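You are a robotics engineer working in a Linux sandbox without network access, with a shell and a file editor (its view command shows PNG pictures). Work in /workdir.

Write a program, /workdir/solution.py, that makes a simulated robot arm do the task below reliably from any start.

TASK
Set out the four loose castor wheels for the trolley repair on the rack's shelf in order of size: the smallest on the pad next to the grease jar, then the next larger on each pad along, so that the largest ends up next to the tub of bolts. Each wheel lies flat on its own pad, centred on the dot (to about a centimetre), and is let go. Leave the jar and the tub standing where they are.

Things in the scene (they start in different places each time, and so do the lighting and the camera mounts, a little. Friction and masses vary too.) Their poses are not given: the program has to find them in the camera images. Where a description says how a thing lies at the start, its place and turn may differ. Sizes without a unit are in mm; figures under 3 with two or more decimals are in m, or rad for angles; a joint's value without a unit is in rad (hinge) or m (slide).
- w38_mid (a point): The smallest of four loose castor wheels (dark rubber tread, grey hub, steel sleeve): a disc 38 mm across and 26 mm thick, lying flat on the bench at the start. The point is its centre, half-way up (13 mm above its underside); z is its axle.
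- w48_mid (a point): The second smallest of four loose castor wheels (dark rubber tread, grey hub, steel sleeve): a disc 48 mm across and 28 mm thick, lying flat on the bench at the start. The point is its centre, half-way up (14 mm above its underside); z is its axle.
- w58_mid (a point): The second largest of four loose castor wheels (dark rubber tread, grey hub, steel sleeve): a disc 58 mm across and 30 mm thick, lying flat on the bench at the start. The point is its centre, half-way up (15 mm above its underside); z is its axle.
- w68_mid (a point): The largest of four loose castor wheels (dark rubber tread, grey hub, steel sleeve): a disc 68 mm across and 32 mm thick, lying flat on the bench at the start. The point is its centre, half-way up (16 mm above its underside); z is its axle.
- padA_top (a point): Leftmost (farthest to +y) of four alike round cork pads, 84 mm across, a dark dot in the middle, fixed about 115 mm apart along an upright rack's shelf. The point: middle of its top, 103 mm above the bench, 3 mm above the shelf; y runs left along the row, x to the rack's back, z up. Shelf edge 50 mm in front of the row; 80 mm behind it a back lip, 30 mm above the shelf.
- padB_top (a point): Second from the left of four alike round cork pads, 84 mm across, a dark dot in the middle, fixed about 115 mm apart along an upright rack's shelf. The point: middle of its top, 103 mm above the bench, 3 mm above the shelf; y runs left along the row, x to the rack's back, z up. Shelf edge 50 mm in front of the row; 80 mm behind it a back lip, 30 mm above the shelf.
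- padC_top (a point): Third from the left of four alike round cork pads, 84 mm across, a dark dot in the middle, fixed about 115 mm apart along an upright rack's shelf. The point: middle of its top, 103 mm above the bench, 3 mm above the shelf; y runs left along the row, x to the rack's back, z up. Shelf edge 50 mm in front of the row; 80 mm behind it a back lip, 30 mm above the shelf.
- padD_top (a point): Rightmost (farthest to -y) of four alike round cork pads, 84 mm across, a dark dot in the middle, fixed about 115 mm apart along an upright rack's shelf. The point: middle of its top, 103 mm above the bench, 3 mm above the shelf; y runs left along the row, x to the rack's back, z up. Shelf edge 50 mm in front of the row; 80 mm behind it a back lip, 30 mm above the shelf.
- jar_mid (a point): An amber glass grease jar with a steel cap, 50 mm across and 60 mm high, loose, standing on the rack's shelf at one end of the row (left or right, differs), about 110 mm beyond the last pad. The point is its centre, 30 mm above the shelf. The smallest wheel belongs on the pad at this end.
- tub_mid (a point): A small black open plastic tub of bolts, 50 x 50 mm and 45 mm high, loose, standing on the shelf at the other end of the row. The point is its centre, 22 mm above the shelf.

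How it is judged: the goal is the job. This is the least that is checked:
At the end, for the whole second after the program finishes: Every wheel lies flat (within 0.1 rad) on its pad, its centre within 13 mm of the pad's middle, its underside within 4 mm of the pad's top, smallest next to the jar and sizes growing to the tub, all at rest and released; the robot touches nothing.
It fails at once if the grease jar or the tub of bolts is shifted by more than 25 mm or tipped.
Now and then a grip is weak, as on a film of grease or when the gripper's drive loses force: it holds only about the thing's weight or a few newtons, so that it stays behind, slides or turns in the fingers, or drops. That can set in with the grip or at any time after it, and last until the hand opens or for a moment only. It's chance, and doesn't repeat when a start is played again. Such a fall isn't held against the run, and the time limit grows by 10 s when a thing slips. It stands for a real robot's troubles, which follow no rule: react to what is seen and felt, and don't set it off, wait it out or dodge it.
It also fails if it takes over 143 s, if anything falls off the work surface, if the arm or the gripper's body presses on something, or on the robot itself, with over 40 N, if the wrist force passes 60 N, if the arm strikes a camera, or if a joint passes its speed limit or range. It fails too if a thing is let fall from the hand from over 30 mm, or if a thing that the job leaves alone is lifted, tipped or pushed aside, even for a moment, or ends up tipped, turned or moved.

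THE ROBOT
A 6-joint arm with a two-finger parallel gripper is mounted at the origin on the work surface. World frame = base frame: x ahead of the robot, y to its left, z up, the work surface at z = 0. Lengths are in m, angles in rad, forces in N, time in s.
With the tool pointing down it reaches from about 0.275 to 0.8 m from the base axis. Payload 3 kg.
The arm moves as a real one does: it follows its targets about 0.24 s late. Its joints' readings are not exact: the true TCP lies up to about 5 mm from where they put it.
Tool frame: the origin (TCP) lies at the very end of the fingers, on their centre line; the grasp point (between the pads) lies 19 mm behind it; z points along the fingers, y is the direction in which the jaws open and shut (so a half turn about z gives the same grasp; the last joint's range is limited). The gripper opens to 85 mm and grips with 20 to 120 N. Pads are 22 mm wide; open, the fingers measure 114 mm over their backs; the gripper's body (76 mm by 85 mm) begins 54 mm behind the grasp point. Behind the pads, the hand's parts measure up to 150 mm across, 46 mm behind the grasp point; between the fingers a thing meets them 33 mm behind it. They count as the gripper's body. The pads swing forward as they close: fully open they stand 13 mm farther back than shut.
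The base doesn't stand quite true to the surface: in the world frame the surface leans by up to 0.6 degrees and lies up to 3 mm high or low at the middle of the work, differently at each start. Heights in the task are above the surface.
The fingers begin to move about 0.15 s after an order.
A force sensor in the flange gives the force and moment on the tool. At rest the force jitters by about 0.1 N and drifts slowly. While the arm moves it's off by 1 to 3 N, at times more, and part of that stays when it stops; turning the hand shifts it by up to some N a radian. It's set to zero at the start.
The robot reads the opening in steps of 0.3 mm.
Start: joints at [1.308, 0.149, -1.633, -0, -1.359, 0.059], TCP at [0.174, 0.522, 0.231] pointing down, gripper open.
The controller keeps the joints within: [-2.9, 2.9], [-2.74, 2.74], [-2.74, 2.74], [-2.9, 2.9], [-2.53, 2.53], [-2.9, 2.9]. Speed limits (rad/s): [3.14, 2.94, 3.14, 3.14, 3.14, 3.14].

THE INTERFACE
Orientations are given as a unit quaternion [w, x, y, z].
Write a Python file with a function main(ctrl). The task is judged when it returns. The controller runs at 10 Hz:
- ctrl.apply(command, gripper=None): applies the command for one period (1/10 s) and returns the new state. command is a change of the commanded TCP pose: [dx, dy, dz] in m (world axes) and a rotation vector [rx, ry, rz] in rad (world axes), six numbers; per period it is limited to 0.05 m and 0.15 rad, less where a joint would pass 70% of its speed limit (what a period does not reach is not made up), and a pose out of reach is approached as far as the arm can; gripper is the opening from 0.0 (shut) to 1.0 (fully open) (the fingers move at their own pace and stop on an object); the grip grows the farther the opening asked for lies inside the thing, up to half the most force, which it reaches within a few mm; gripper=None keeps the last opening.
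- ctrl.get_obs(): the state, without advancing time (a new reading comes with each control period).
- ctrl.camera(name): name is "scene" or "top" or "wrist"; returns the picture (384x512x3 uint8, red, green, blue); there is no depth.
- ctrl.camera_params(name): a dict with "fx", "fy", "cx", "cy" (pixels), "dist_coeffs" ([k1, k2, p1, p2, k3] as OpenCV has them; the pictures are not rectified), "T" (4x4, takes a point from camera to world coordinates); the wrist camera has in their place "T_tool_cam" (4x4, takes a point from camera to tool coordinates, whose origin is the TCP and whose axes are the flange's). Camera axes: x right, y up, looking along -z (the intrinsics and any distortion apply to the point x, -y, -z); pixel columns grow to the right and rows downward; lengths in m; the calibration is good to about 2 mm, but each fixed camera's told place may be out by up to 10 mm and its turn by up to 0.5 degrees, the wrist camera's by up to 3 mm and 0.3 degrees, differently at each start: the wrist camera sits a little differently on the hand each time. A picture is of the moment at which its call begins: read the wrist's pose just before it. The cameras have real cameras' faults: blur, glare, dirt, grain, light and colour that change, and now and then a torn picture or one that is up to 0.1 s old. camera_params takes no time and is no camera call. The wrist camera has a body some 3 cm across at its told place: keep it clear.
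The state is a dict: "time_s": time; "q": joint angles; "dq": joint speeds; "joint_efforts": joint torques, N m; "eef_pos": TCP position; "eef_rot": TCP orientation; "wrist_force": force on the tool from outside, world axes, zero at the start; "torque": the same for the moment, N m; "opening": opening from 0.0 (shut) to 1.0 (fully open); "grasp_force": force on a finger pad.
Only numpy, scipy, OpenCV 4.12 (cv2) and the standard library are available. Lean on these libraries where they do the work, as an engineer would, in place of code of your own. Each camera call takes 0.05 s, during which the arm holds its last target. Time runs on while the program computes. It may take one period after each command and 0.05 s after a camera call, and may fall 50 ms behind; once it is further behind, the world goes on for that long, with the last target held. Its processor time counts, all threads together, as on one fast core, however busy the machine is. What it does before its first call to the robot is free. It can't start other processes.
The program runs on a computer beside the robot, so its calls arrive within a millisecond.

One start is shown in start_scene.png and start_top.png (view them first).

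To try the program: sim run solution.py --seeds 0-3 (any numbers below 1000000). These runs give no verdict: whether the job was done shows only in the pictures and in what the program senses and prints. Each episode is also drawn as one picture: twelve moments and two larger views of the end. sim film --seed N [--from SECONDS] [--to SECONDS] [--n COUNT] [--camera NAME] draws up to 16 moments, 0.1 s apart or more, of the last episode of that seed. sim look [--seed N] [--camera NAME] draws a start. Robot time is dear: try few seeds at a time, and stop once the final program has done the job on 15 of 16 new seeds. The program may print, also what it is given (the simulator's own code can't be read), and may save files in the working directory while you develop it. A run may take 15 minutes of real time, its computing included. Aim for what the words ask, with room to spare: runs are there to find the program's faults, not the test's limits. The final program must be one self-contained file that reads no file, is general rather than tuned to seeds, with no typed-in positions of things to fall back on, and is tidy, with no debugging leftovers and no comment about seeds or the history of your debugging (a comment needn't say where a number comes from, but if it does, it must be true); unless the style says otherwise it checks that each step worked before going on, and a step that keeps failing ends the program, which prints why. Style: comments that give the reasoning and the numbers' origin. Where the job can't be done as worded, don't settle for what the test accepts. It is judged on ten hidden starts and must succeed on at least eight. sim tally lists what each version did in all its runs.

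View /workdir/start_scene.png

View /workdir/start_top.png

```bash
cd /workdir; ls -la; sim --help; sim run --help; sim look --help; sim film --help; python3 -c "import sys,scipy,cv2;print(sys.version,scipy.__version__,cv2.__version__)"; nproc
```

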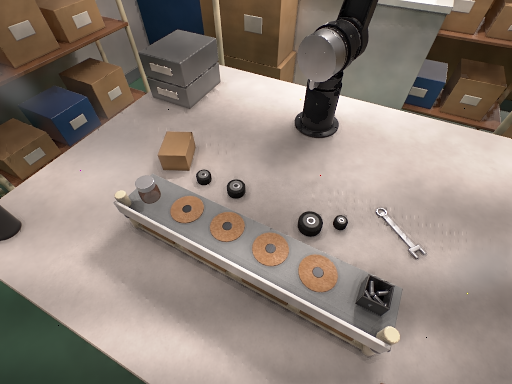

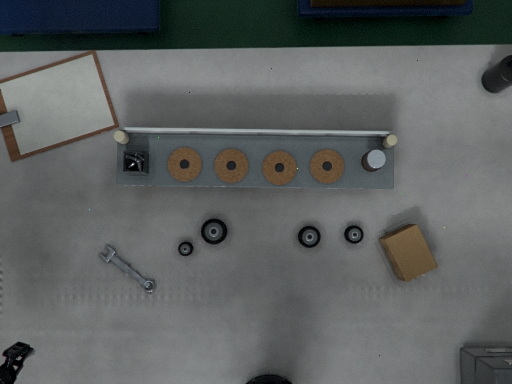

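```text
total 488
drwxr-xr-x  3 agent agent   4096 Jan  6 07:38 .
drwxr-xr-x 23 root  root    4096 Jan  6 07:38 ..
drwxr-xr-x  2 agent agent   4096 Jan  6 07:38 pics
-rw-r--r--  1 agent agent 225860 Jan  1  1970 start_scene.png
-rw-r--r--  1 agent agent 255109 Jan  1  1970 start_top.png
usage: sim [-h] {run,look,film,tally} ...

positional arguments:
  {run,look,film,tally}

options:
  -h, --help            show this help message and exit
usage: sim run [-h] [--seeds SEEDS] [--film] program

positional arguments:
  program

options:
  -h, --help     show this help message and exit
  --seeds SEEDS
  --film
usage: sim look [-h] [--seed SEED] [--camera CAMERA]

options:
  -h, --help       show this help message and exit
  --seed SEED
  --camera CAMERA
usage: sim film [-h] [--seed SEED] [--from START] [--to STOP] [--n N]
                [--camera CAMERA]

options:
  -h, --help       show this help message and exit
  --seed SEED
  --from START
  --to STOP
  --n N
  --camera CAMERA
3.13.15 (main, Aug  5 2026, 12:25:43) [GCC 15.3.0] 1.16.1 4.12.0
4
```

```bash
cd /workdir; mkdir -p d; cat > probe.py <<'E'
import numpy as np, cv2, os, pickle
def main(ctrl):
    o=ctrl.get_obs()
    n=len([f for f in os.listdir('d') if f.startswith('s') and f.endswith('.pkl')])
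    D={'obs':o}
    for c in ['top','scene','wrist']:
        D[c]=[ctrl.camera(c) for i in range(3)]
        D[c+'_p']=ctrl.camera_params(c)
    pickle.dump(D,open('d/s%d.pkl'%n,'wb'))
    if n==0:
        print(o)
        for c in ['top','scene','wrist']: print(D[c+'_p'])
E
sim run probe.py --seeds 0-0; ls d pics; sim look --seed 1; sim tally
```

```text
seed 0: ran (1.75 s)
  peaks (forces smoothed over 0.04 s; joint_speed as a share of its limit): {'wrist_N': 0.03, 'joint_speed': 0.0}
  printed:
    {'time_s': 0.0, 'q': array([ 1.30786999e+00,  1.49592207e-01, -1.63348359e+00,  9.12786773e-05,
           -1.35949677e+00,  5.88198731e-02]), 'dq': array([ 1.43835263e-03, -7.92883277e-04, -2.76017781e-03, -1.51703605e-03,
           -2.71947229e-03,  4.26789949e-05]), 'joint_efforts': array([-8.40677593e-03, -2.54198225e+01,  2.00961293e+01, -7.03190858e-01,
           -2.26446187e-02,  5.63591443e-03]), 'eef_pos': array([0.17386486, 0.52156328, 0.23078686]), 'eef_rot': array([ 2.74752108e-04,  8.11246427e-01,  5.84704193e-01, -4.08115561e-04]), 'wrist_force': array([0., 0., 0.]), 'torque': array([-6.48217884e-05, -9.12063272e-04,  5.51716558e-04]), 'grasp_force': 0.0, 'opening': 1.0002927400468384}
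    {'fx': 491.6266666666666, 'fy': 491.6266666666666, 'cx': 260.72666666666663, 'cy': 203.44666666666666, 'dist_coeffs': array([-0.0057,  0.    ,  0.    ,  0.    ,  0.    ]), 'T': array([[-0.0101974 ,  0.99757288, -0.06887939,  0.45462817],
           [-0.99994065, -0.01043727, -0.00312349, -0.01387974],
           [-0.00383482,  0.06884345,  0.9976201 ,  1.28408896],
           [ 0.        ,  0.        ,  0.        ,  1.        ]])}
    {'fx': 269.36888888888893, 'fy': 269.36888888888893, 'cx': 255.5, 'cy': 191.5, 'dist_coeffs': array([ 0.003 , -0.0001,  0.    ,  0.    ,  0.    ]), 'T': array([[-0.46344619, -0.74239968,  0.48379783,  0.85654771],
           [ 0.88599529, -0.39756414,  0.23865269,  0.1698854 ],
           [ 0.01516498,  0.53924528,  0.84201221,  0.69266228],
           [ 0.        ,  0.        ,  0.        ,  1.        ]])}
    {'fx': 350.5706666666667, 'fy': 351.584, 'cx': 255.5, 'cy': 191.5, 'dist_coeffs': array([-0.063,  0.06 ,  0.   ,  0.   ,  0.   ]), 'T_tool_cam': array([[-1.37745066e-03,  9.60175103e-01,  2.79395551e-01,
             7.12014946e-02],
           [ 9.99998398e-01,  1.64207586e-03, -7.13081855e-04,
            -1.96303069e-02],
           [-1.14347213e-03,  2.79394121e-01, -9.60175826e-01,
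            -1.41409788e-01],
           [ 0.00000000e+00,  0.00000000e+00,  0.00000000e+00,
             1.00000000e+00]])}
1 run
d:
s0.pkl

pics:
picture: /workdir/pics/look_1.png
version 1, probe.py: 1 runs, on seeds 0; peak wrist force 0 N, highest fall 0 mm, largest shift of a thing to be left alone 0 mm
The program as it stands hasn't run.
```

```bash
cd /workdir; sim run probe.py --seeds 1-7 | grep seed; ls d pics; cat > m.py <<'E'
import pickle,cv2,numpy as np
for c in ['top','scene','wrist']:
    ims=[pickle.load(open(f'd/s{i}.pkl','rb'))[c][0] for i in range(8)]+[np.zeros((384,512,3),np.uint8)]
    cv2.imwrite(f'd/{c}.png',np.vstack([np.hstack(ims[i:i+3]) for i in (0,3,6)])[:,:,::-1])
for i in range(8):
    D=pickle.load(open(f'd/s{i}.pkl','rb'));print(D['obs']['q'].round(2),D['top_p']['T'][:3,3].round(3),D['scene_p']['T'][:3,3].round(3),D['wrist_p']['T_tool_cam'][:3,3].round(3), D['top_p']['fx'])
E
python3 m.py
```

View /workdir/d/top.png

View /workdir/d/scene.png

View /workdir/d/wrist.png

```text
seed 1: ran (1.75 s)
seed 2: ran (1.75 s)
seed 3: ran (1.75 s)
seed 4: ran (1.75 s)
seed 5: ran (1.75 s)
seed 6: ran (1.75 s)
seed 7: ran (1.75 s)
d:
s0.pkl
s1.pkl
s2.pkl

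pics:
look_1.png
Traceback (most recent call last):
  File "/workdir/m.py", line 3, in <module>
    ims=[pickle.load(open(f'd/s{i}.pkl','rb'))[c][0] for i in range(8)]+[np.zeros((384,512,3),np.uint8)]
                     ~~~~^^^^^^^^^^^^^^^^^^^^
FileNotFoundError: [Errno 2] No such file or directory: 'd/s3.pkl'
```

```text
The path /workdir/d/top.png does not exist. Please provide a valid path.
```

```text
The path /workdir/d/scene.png does not exist. Please provide a valid path.
```

```text
The path /workdir/d/wrist.png does not exist. Please provide a valid path.
```

```bash
cd /workdir; rm d/*; cat > probe.py <<'E'
import numpy as np, cv2, os, pickle
def main(ctrl):
    o=ctrl.get_obs()
    D={'obs':o}
    for c in ['top','scene','wrist']:
        D[c]=[ctrl.camera(c) for i in range(3)]
        D[c+'_p']=ctrl.camera_params(c)
    n=int(abs(D['top_p']['T'][0,3])*1e7)%100000
    pickle.dump(D,open('d/s%d.pkl'%n,'wb'));print(n)
E
sim run probe.py --seeds 0-11 | grep -v -e peaks -e printed| paste - -;  cat > m.py <<'E'
import pickle,cv2,numpy as np,glob
Ds=[pickle.load(open(f,'rb')) for f in sorted(glob.glob('d/s*.pkl'))]
for c in ['top','scene','wrist']:
    ims=[D[c][0] for D in Ds]
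    cv2.imwrite(f'd/{c}.png',np.vstack([np.hstack(ims[i:i+3]) for i in (0,3,6,9)])[:,:,::-1])
for D in Ds:
    print(D['obs']['q'].round(2),D['top_p']['T'][:3,3].round(3),D['scene_p']['T'][:3,3].round(3),D['wrist_p']['T_tool_cam'][:3,3].round(3), D['top_p']['fx'])
E
python3 m.py; ls d
```

View /workdir/d/top.png

View /workdir/d/scene.png

View /workdir/d/wrist.png

```text
seed 0: ran (1.75 s)	    46281
seed 1: ran (1.75 s)	    27184
seed 2: ran (1.75 s)	    45868
seed 3: ran (1.75 s)	    64743
seed 4: ran (1.75 s)	    14857
seed 5: ran (1.75 s)	    42210
seed 6: ran (1.75 s)	    86220
seed 7: ran (1.75 s)	    17243
seed 8: ran (1.75 s)	    4140
seed 9: ran (1.75 s)	    57086
seed 10: ran (1.75 s)	    564
seed 11: ran (1.75 s)	    37205
12 run	
[ 1.31  0.15 -1.63  0.   -1.36  0.06] [ 0.441 -0.006  1.305] [0.876 0.194 0.676] [ 0.071 -0.02  -0.141] 491.6266666666666
[ 1.31  0.15 -1.63  0.   -1.36  0.06] [ 0.422 -0.017  1.285] [0.847 0.155 0.652] [ 0.071 -0.02  -0.141] 491.6266666666666
[ 1.31  0.15 -1.63  0.   -1.36  0.06] [0.443 0.006 1.3  ] [0.866 0.154 0.644] [ 0.071 -0.02  -0.141] 491.6266666666666
[ 1.31  0.15 -1.63 -0.   -1.36  0.06] [0.434 0.    1.309] [0.848 0.193 0.669] [ 0.071 -0.02  -0.141] 491.6266666666666
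[ 1.31  0.15 -1.63  0.   -1.36  0.06] [0.47  0.012 1.299] [0.894 0.176 0.645] [ 0.071 -0.02  -0.141] 491.6266666666666
[ 1.31  0.15 -1.63  0.   -1.36  0.06] [0.444 0.005 1.289] [0.865 0.158 0.674] [ 0.071 -0.02  -0.141] 491.6266666666666
[ 1.31  0.15 -1.63  0.   -1.36  0.06] [0.445 0.011 1.308] [0.873 0.178 0.672] [ 0.071 -0.02  -0.141] 491.6266666666666
[ 1.31  0.15 -1.63  0.   -1.36  0.06] [ 0.455 -0.014  1.284] [0.857 0.17  0.693] [ 0.071 -0.02  -0.141] 491.6266666666666
[ 1.31  0.15 -1.63  0.   -1.36  0.06] [ 0.48  -0.013  1.312] [0.864 0.18  0.672] [ 0.071 -0.02  -0.141] 491.6266666666666
[ 1.31  0.15 -1.63  0.   -1.36  0.06] [0.456 0.01  1.306] [0.866 0.185 0.656] [ 0.071 -0.02  -0.141] 491.6266666666666
[ 1.31  0.15 -1.63  0.   -1.36  0.06] [0.446 0.    1.306] [0.868 0.167 0.674] [ 0.071 -0.02  -0.141] 491.6266666666666
[ 1.31  0.15 -1.63  0.   -1.36  0.06] [ 0.479 -0.011  1.298] [0.864 0.17  0.681] [ 0.071 -0.02  -0.141] 491.6266666666666
s14857.pkl
s17243.pkl
s27184.pkl
s37205.pkl
s4140.pkl
s42210.pkl
s45868.pkl
s46281.pkl
s564.pkl
s57086.pkl
s64743.pkl
s86220.pkl
scene.png
top.png
wrist.png
```

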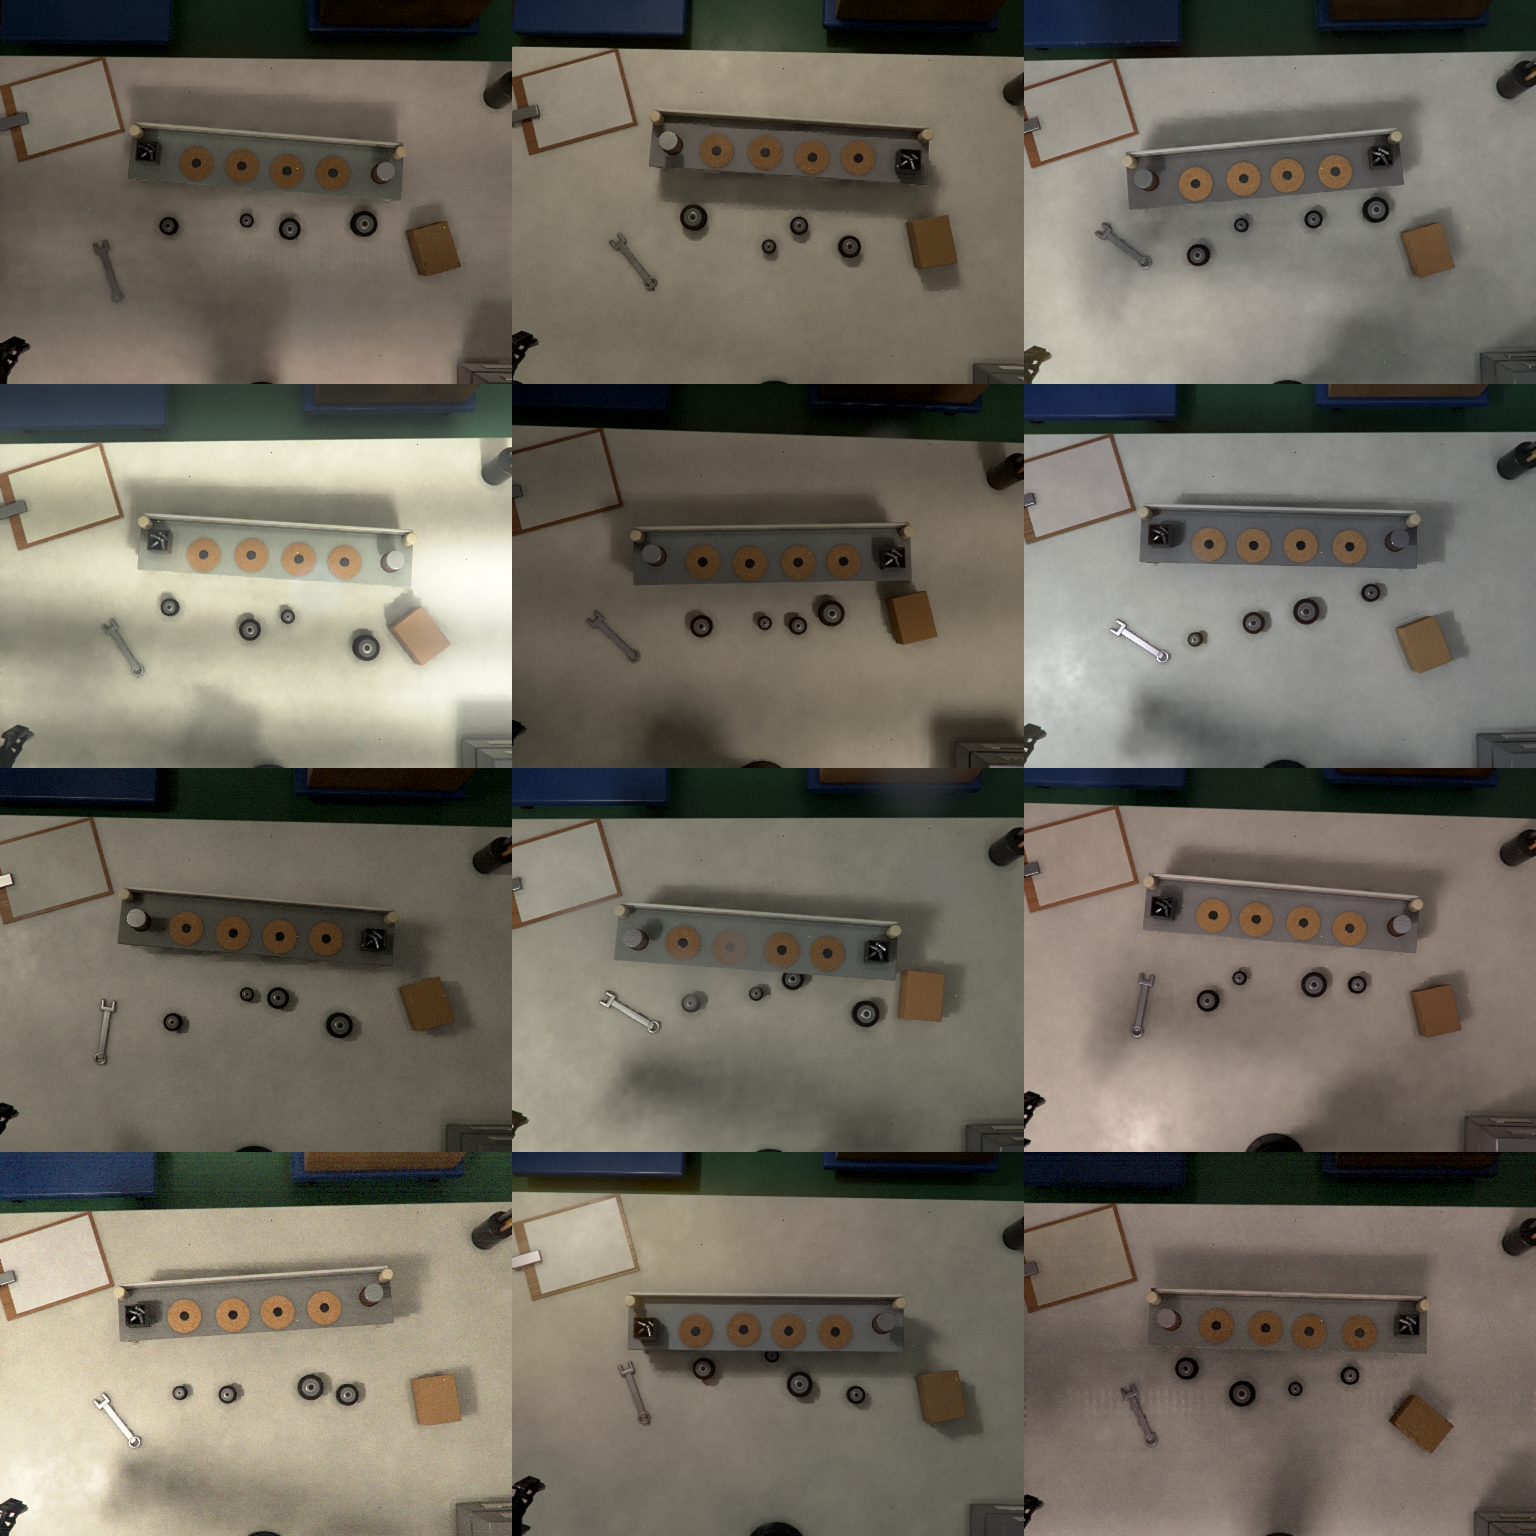

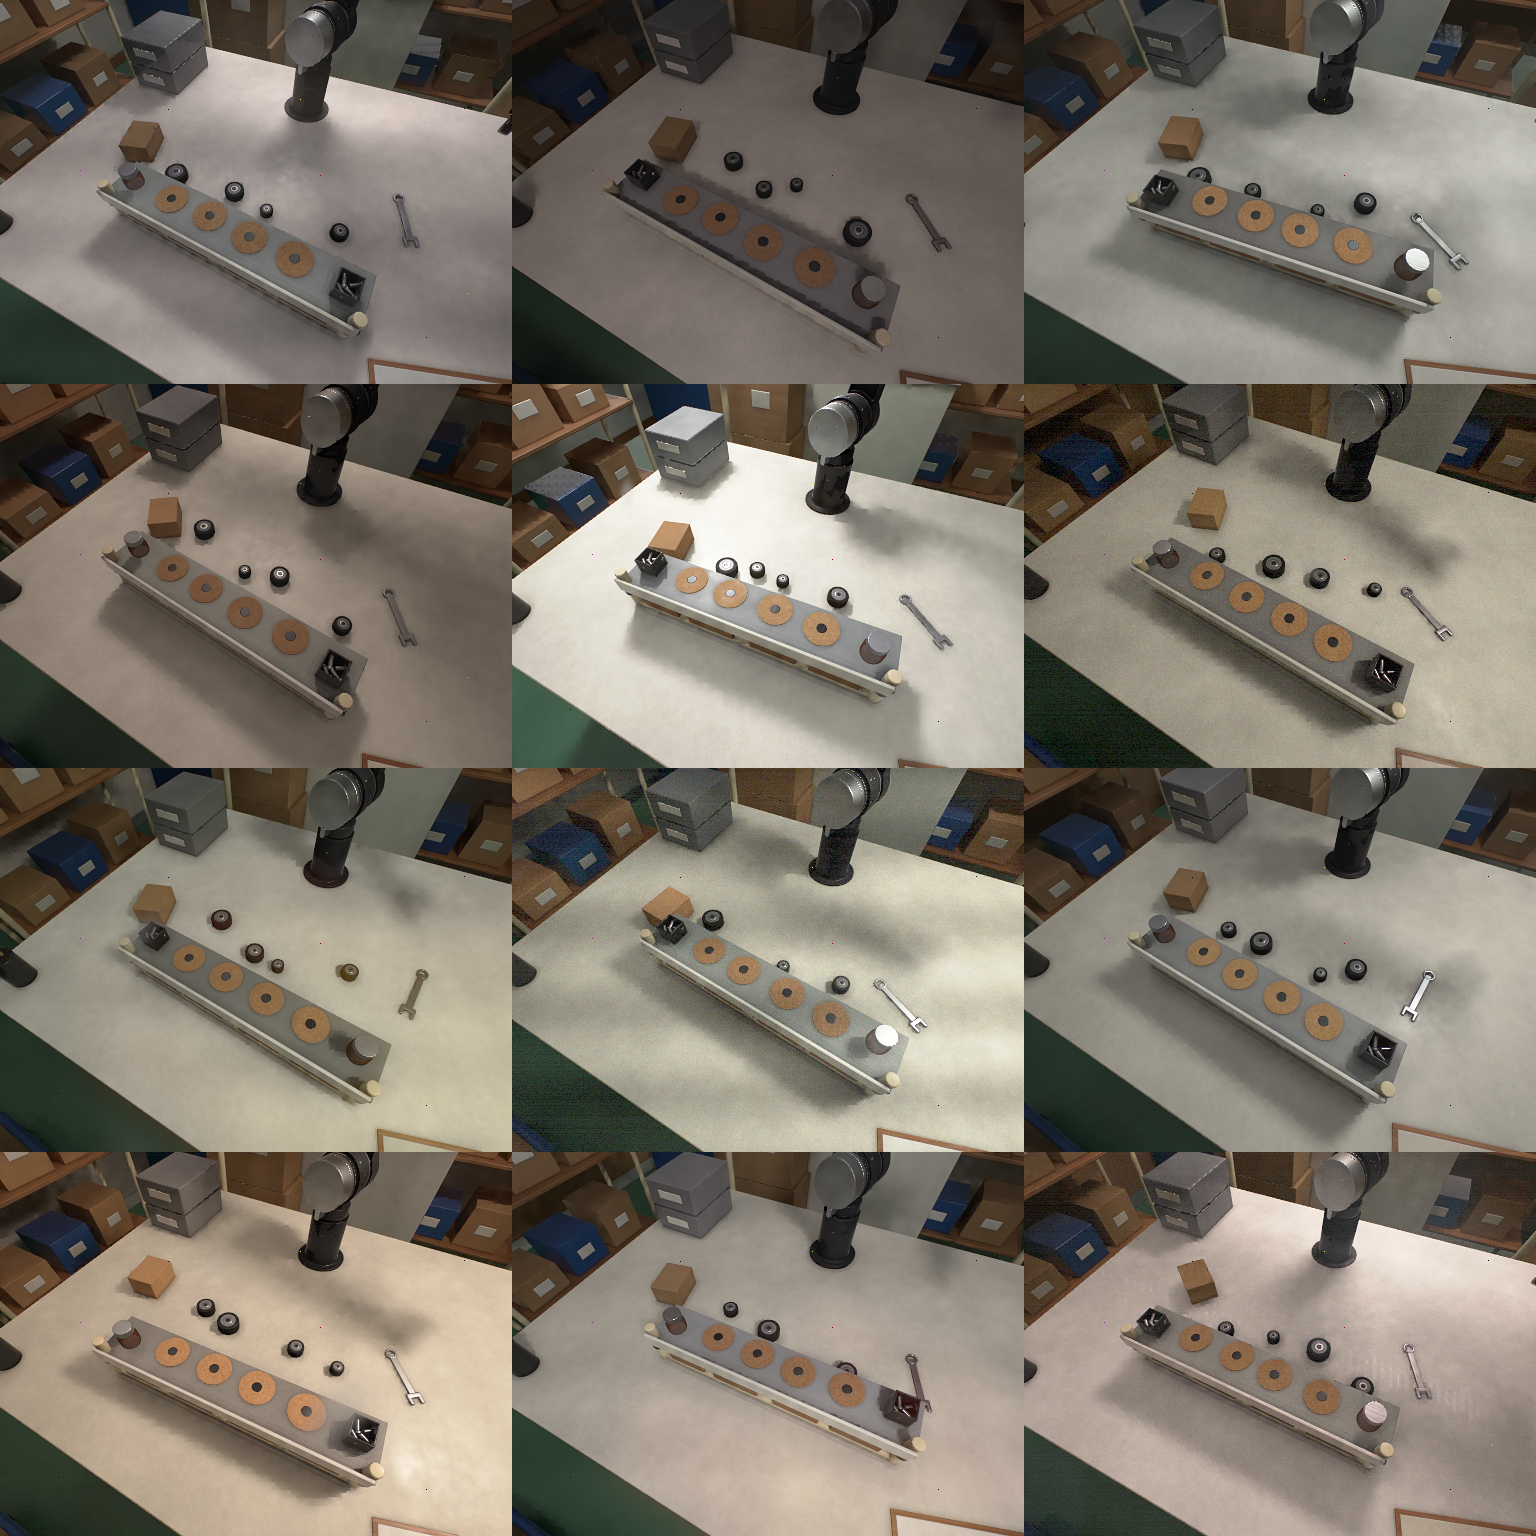

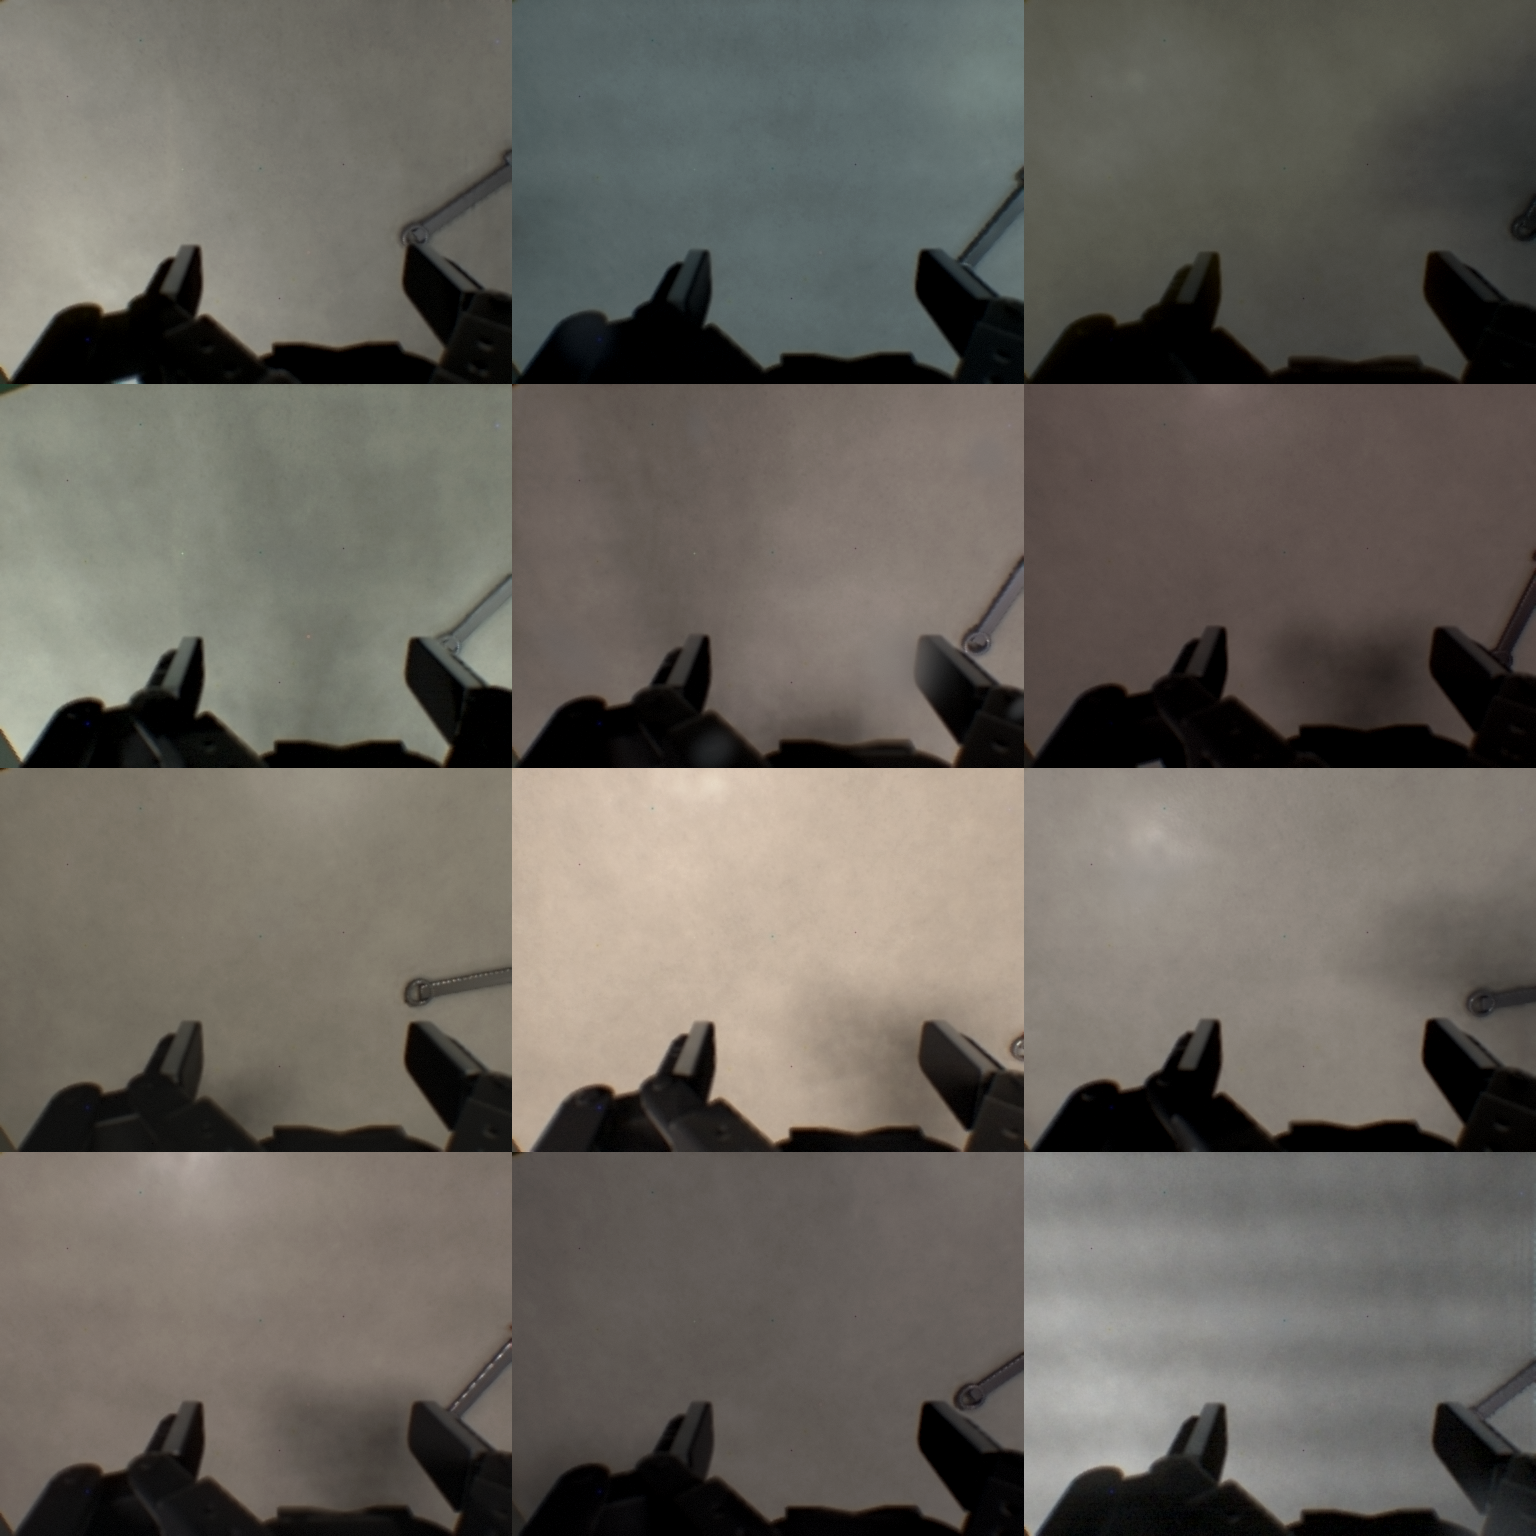

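```bash
cd /workdir; cat > m2.py <<'E'
import pickle,cv2,numpy as np,glob
Ds=[pickle.load(open(f,'rb')) for f in sorted(glob.glob('d/s*.pkl'))]
def proj(p,P):
    T=p['T'];c=(P-T[:3,3])@T[:3,:3];x=c[...,0]/-c[...,2];y=c[...,1]/c[...,2];r=x*x+y*y;k=p['dist_coeffs'];f=1+k[0]*r+k[1]*r*r
    return (p['fx']*x*f+p['cx']).astype('f4'),(p['fy']*y*f+p['cy']).astype('f4')
out=[]
for i in (10,7,3,4,5,8):
    D=Ds[i];im=np.mean(D['top'],0).astype('f4')
    X,Y=np.meshgrid(.75-np.arange(500)*.001,.5-np.arange(1000)*.001,indexing='ij')
    u,v=proj(D['top_p'],np.dstack([X,Y,0*X+.03]))
    o=cv2.remap(im,u,v,cv2.INTER_CUBIC);o=np.clip(o/np.median(o)*150,0,255).astype('u1')
    for k in range(50,500,100): o[k,::8]=255
    for k in range(0,1000,100): o[::8,k]=255
    out.append(o)
cv2.imwrite('d/o.png',np.vstack([np.hstack(out[i:i+2]) for i in (0,2,4)])[:,:,::-1])
E
python3 m2.py; sim look --seed 3 --camera scene; sim look --seed 3 --camera side
```

View /workdir/d/o.png

```text
picture: /workdir/pics/look_2.png
refused: cameras: scene, top, wrist
```

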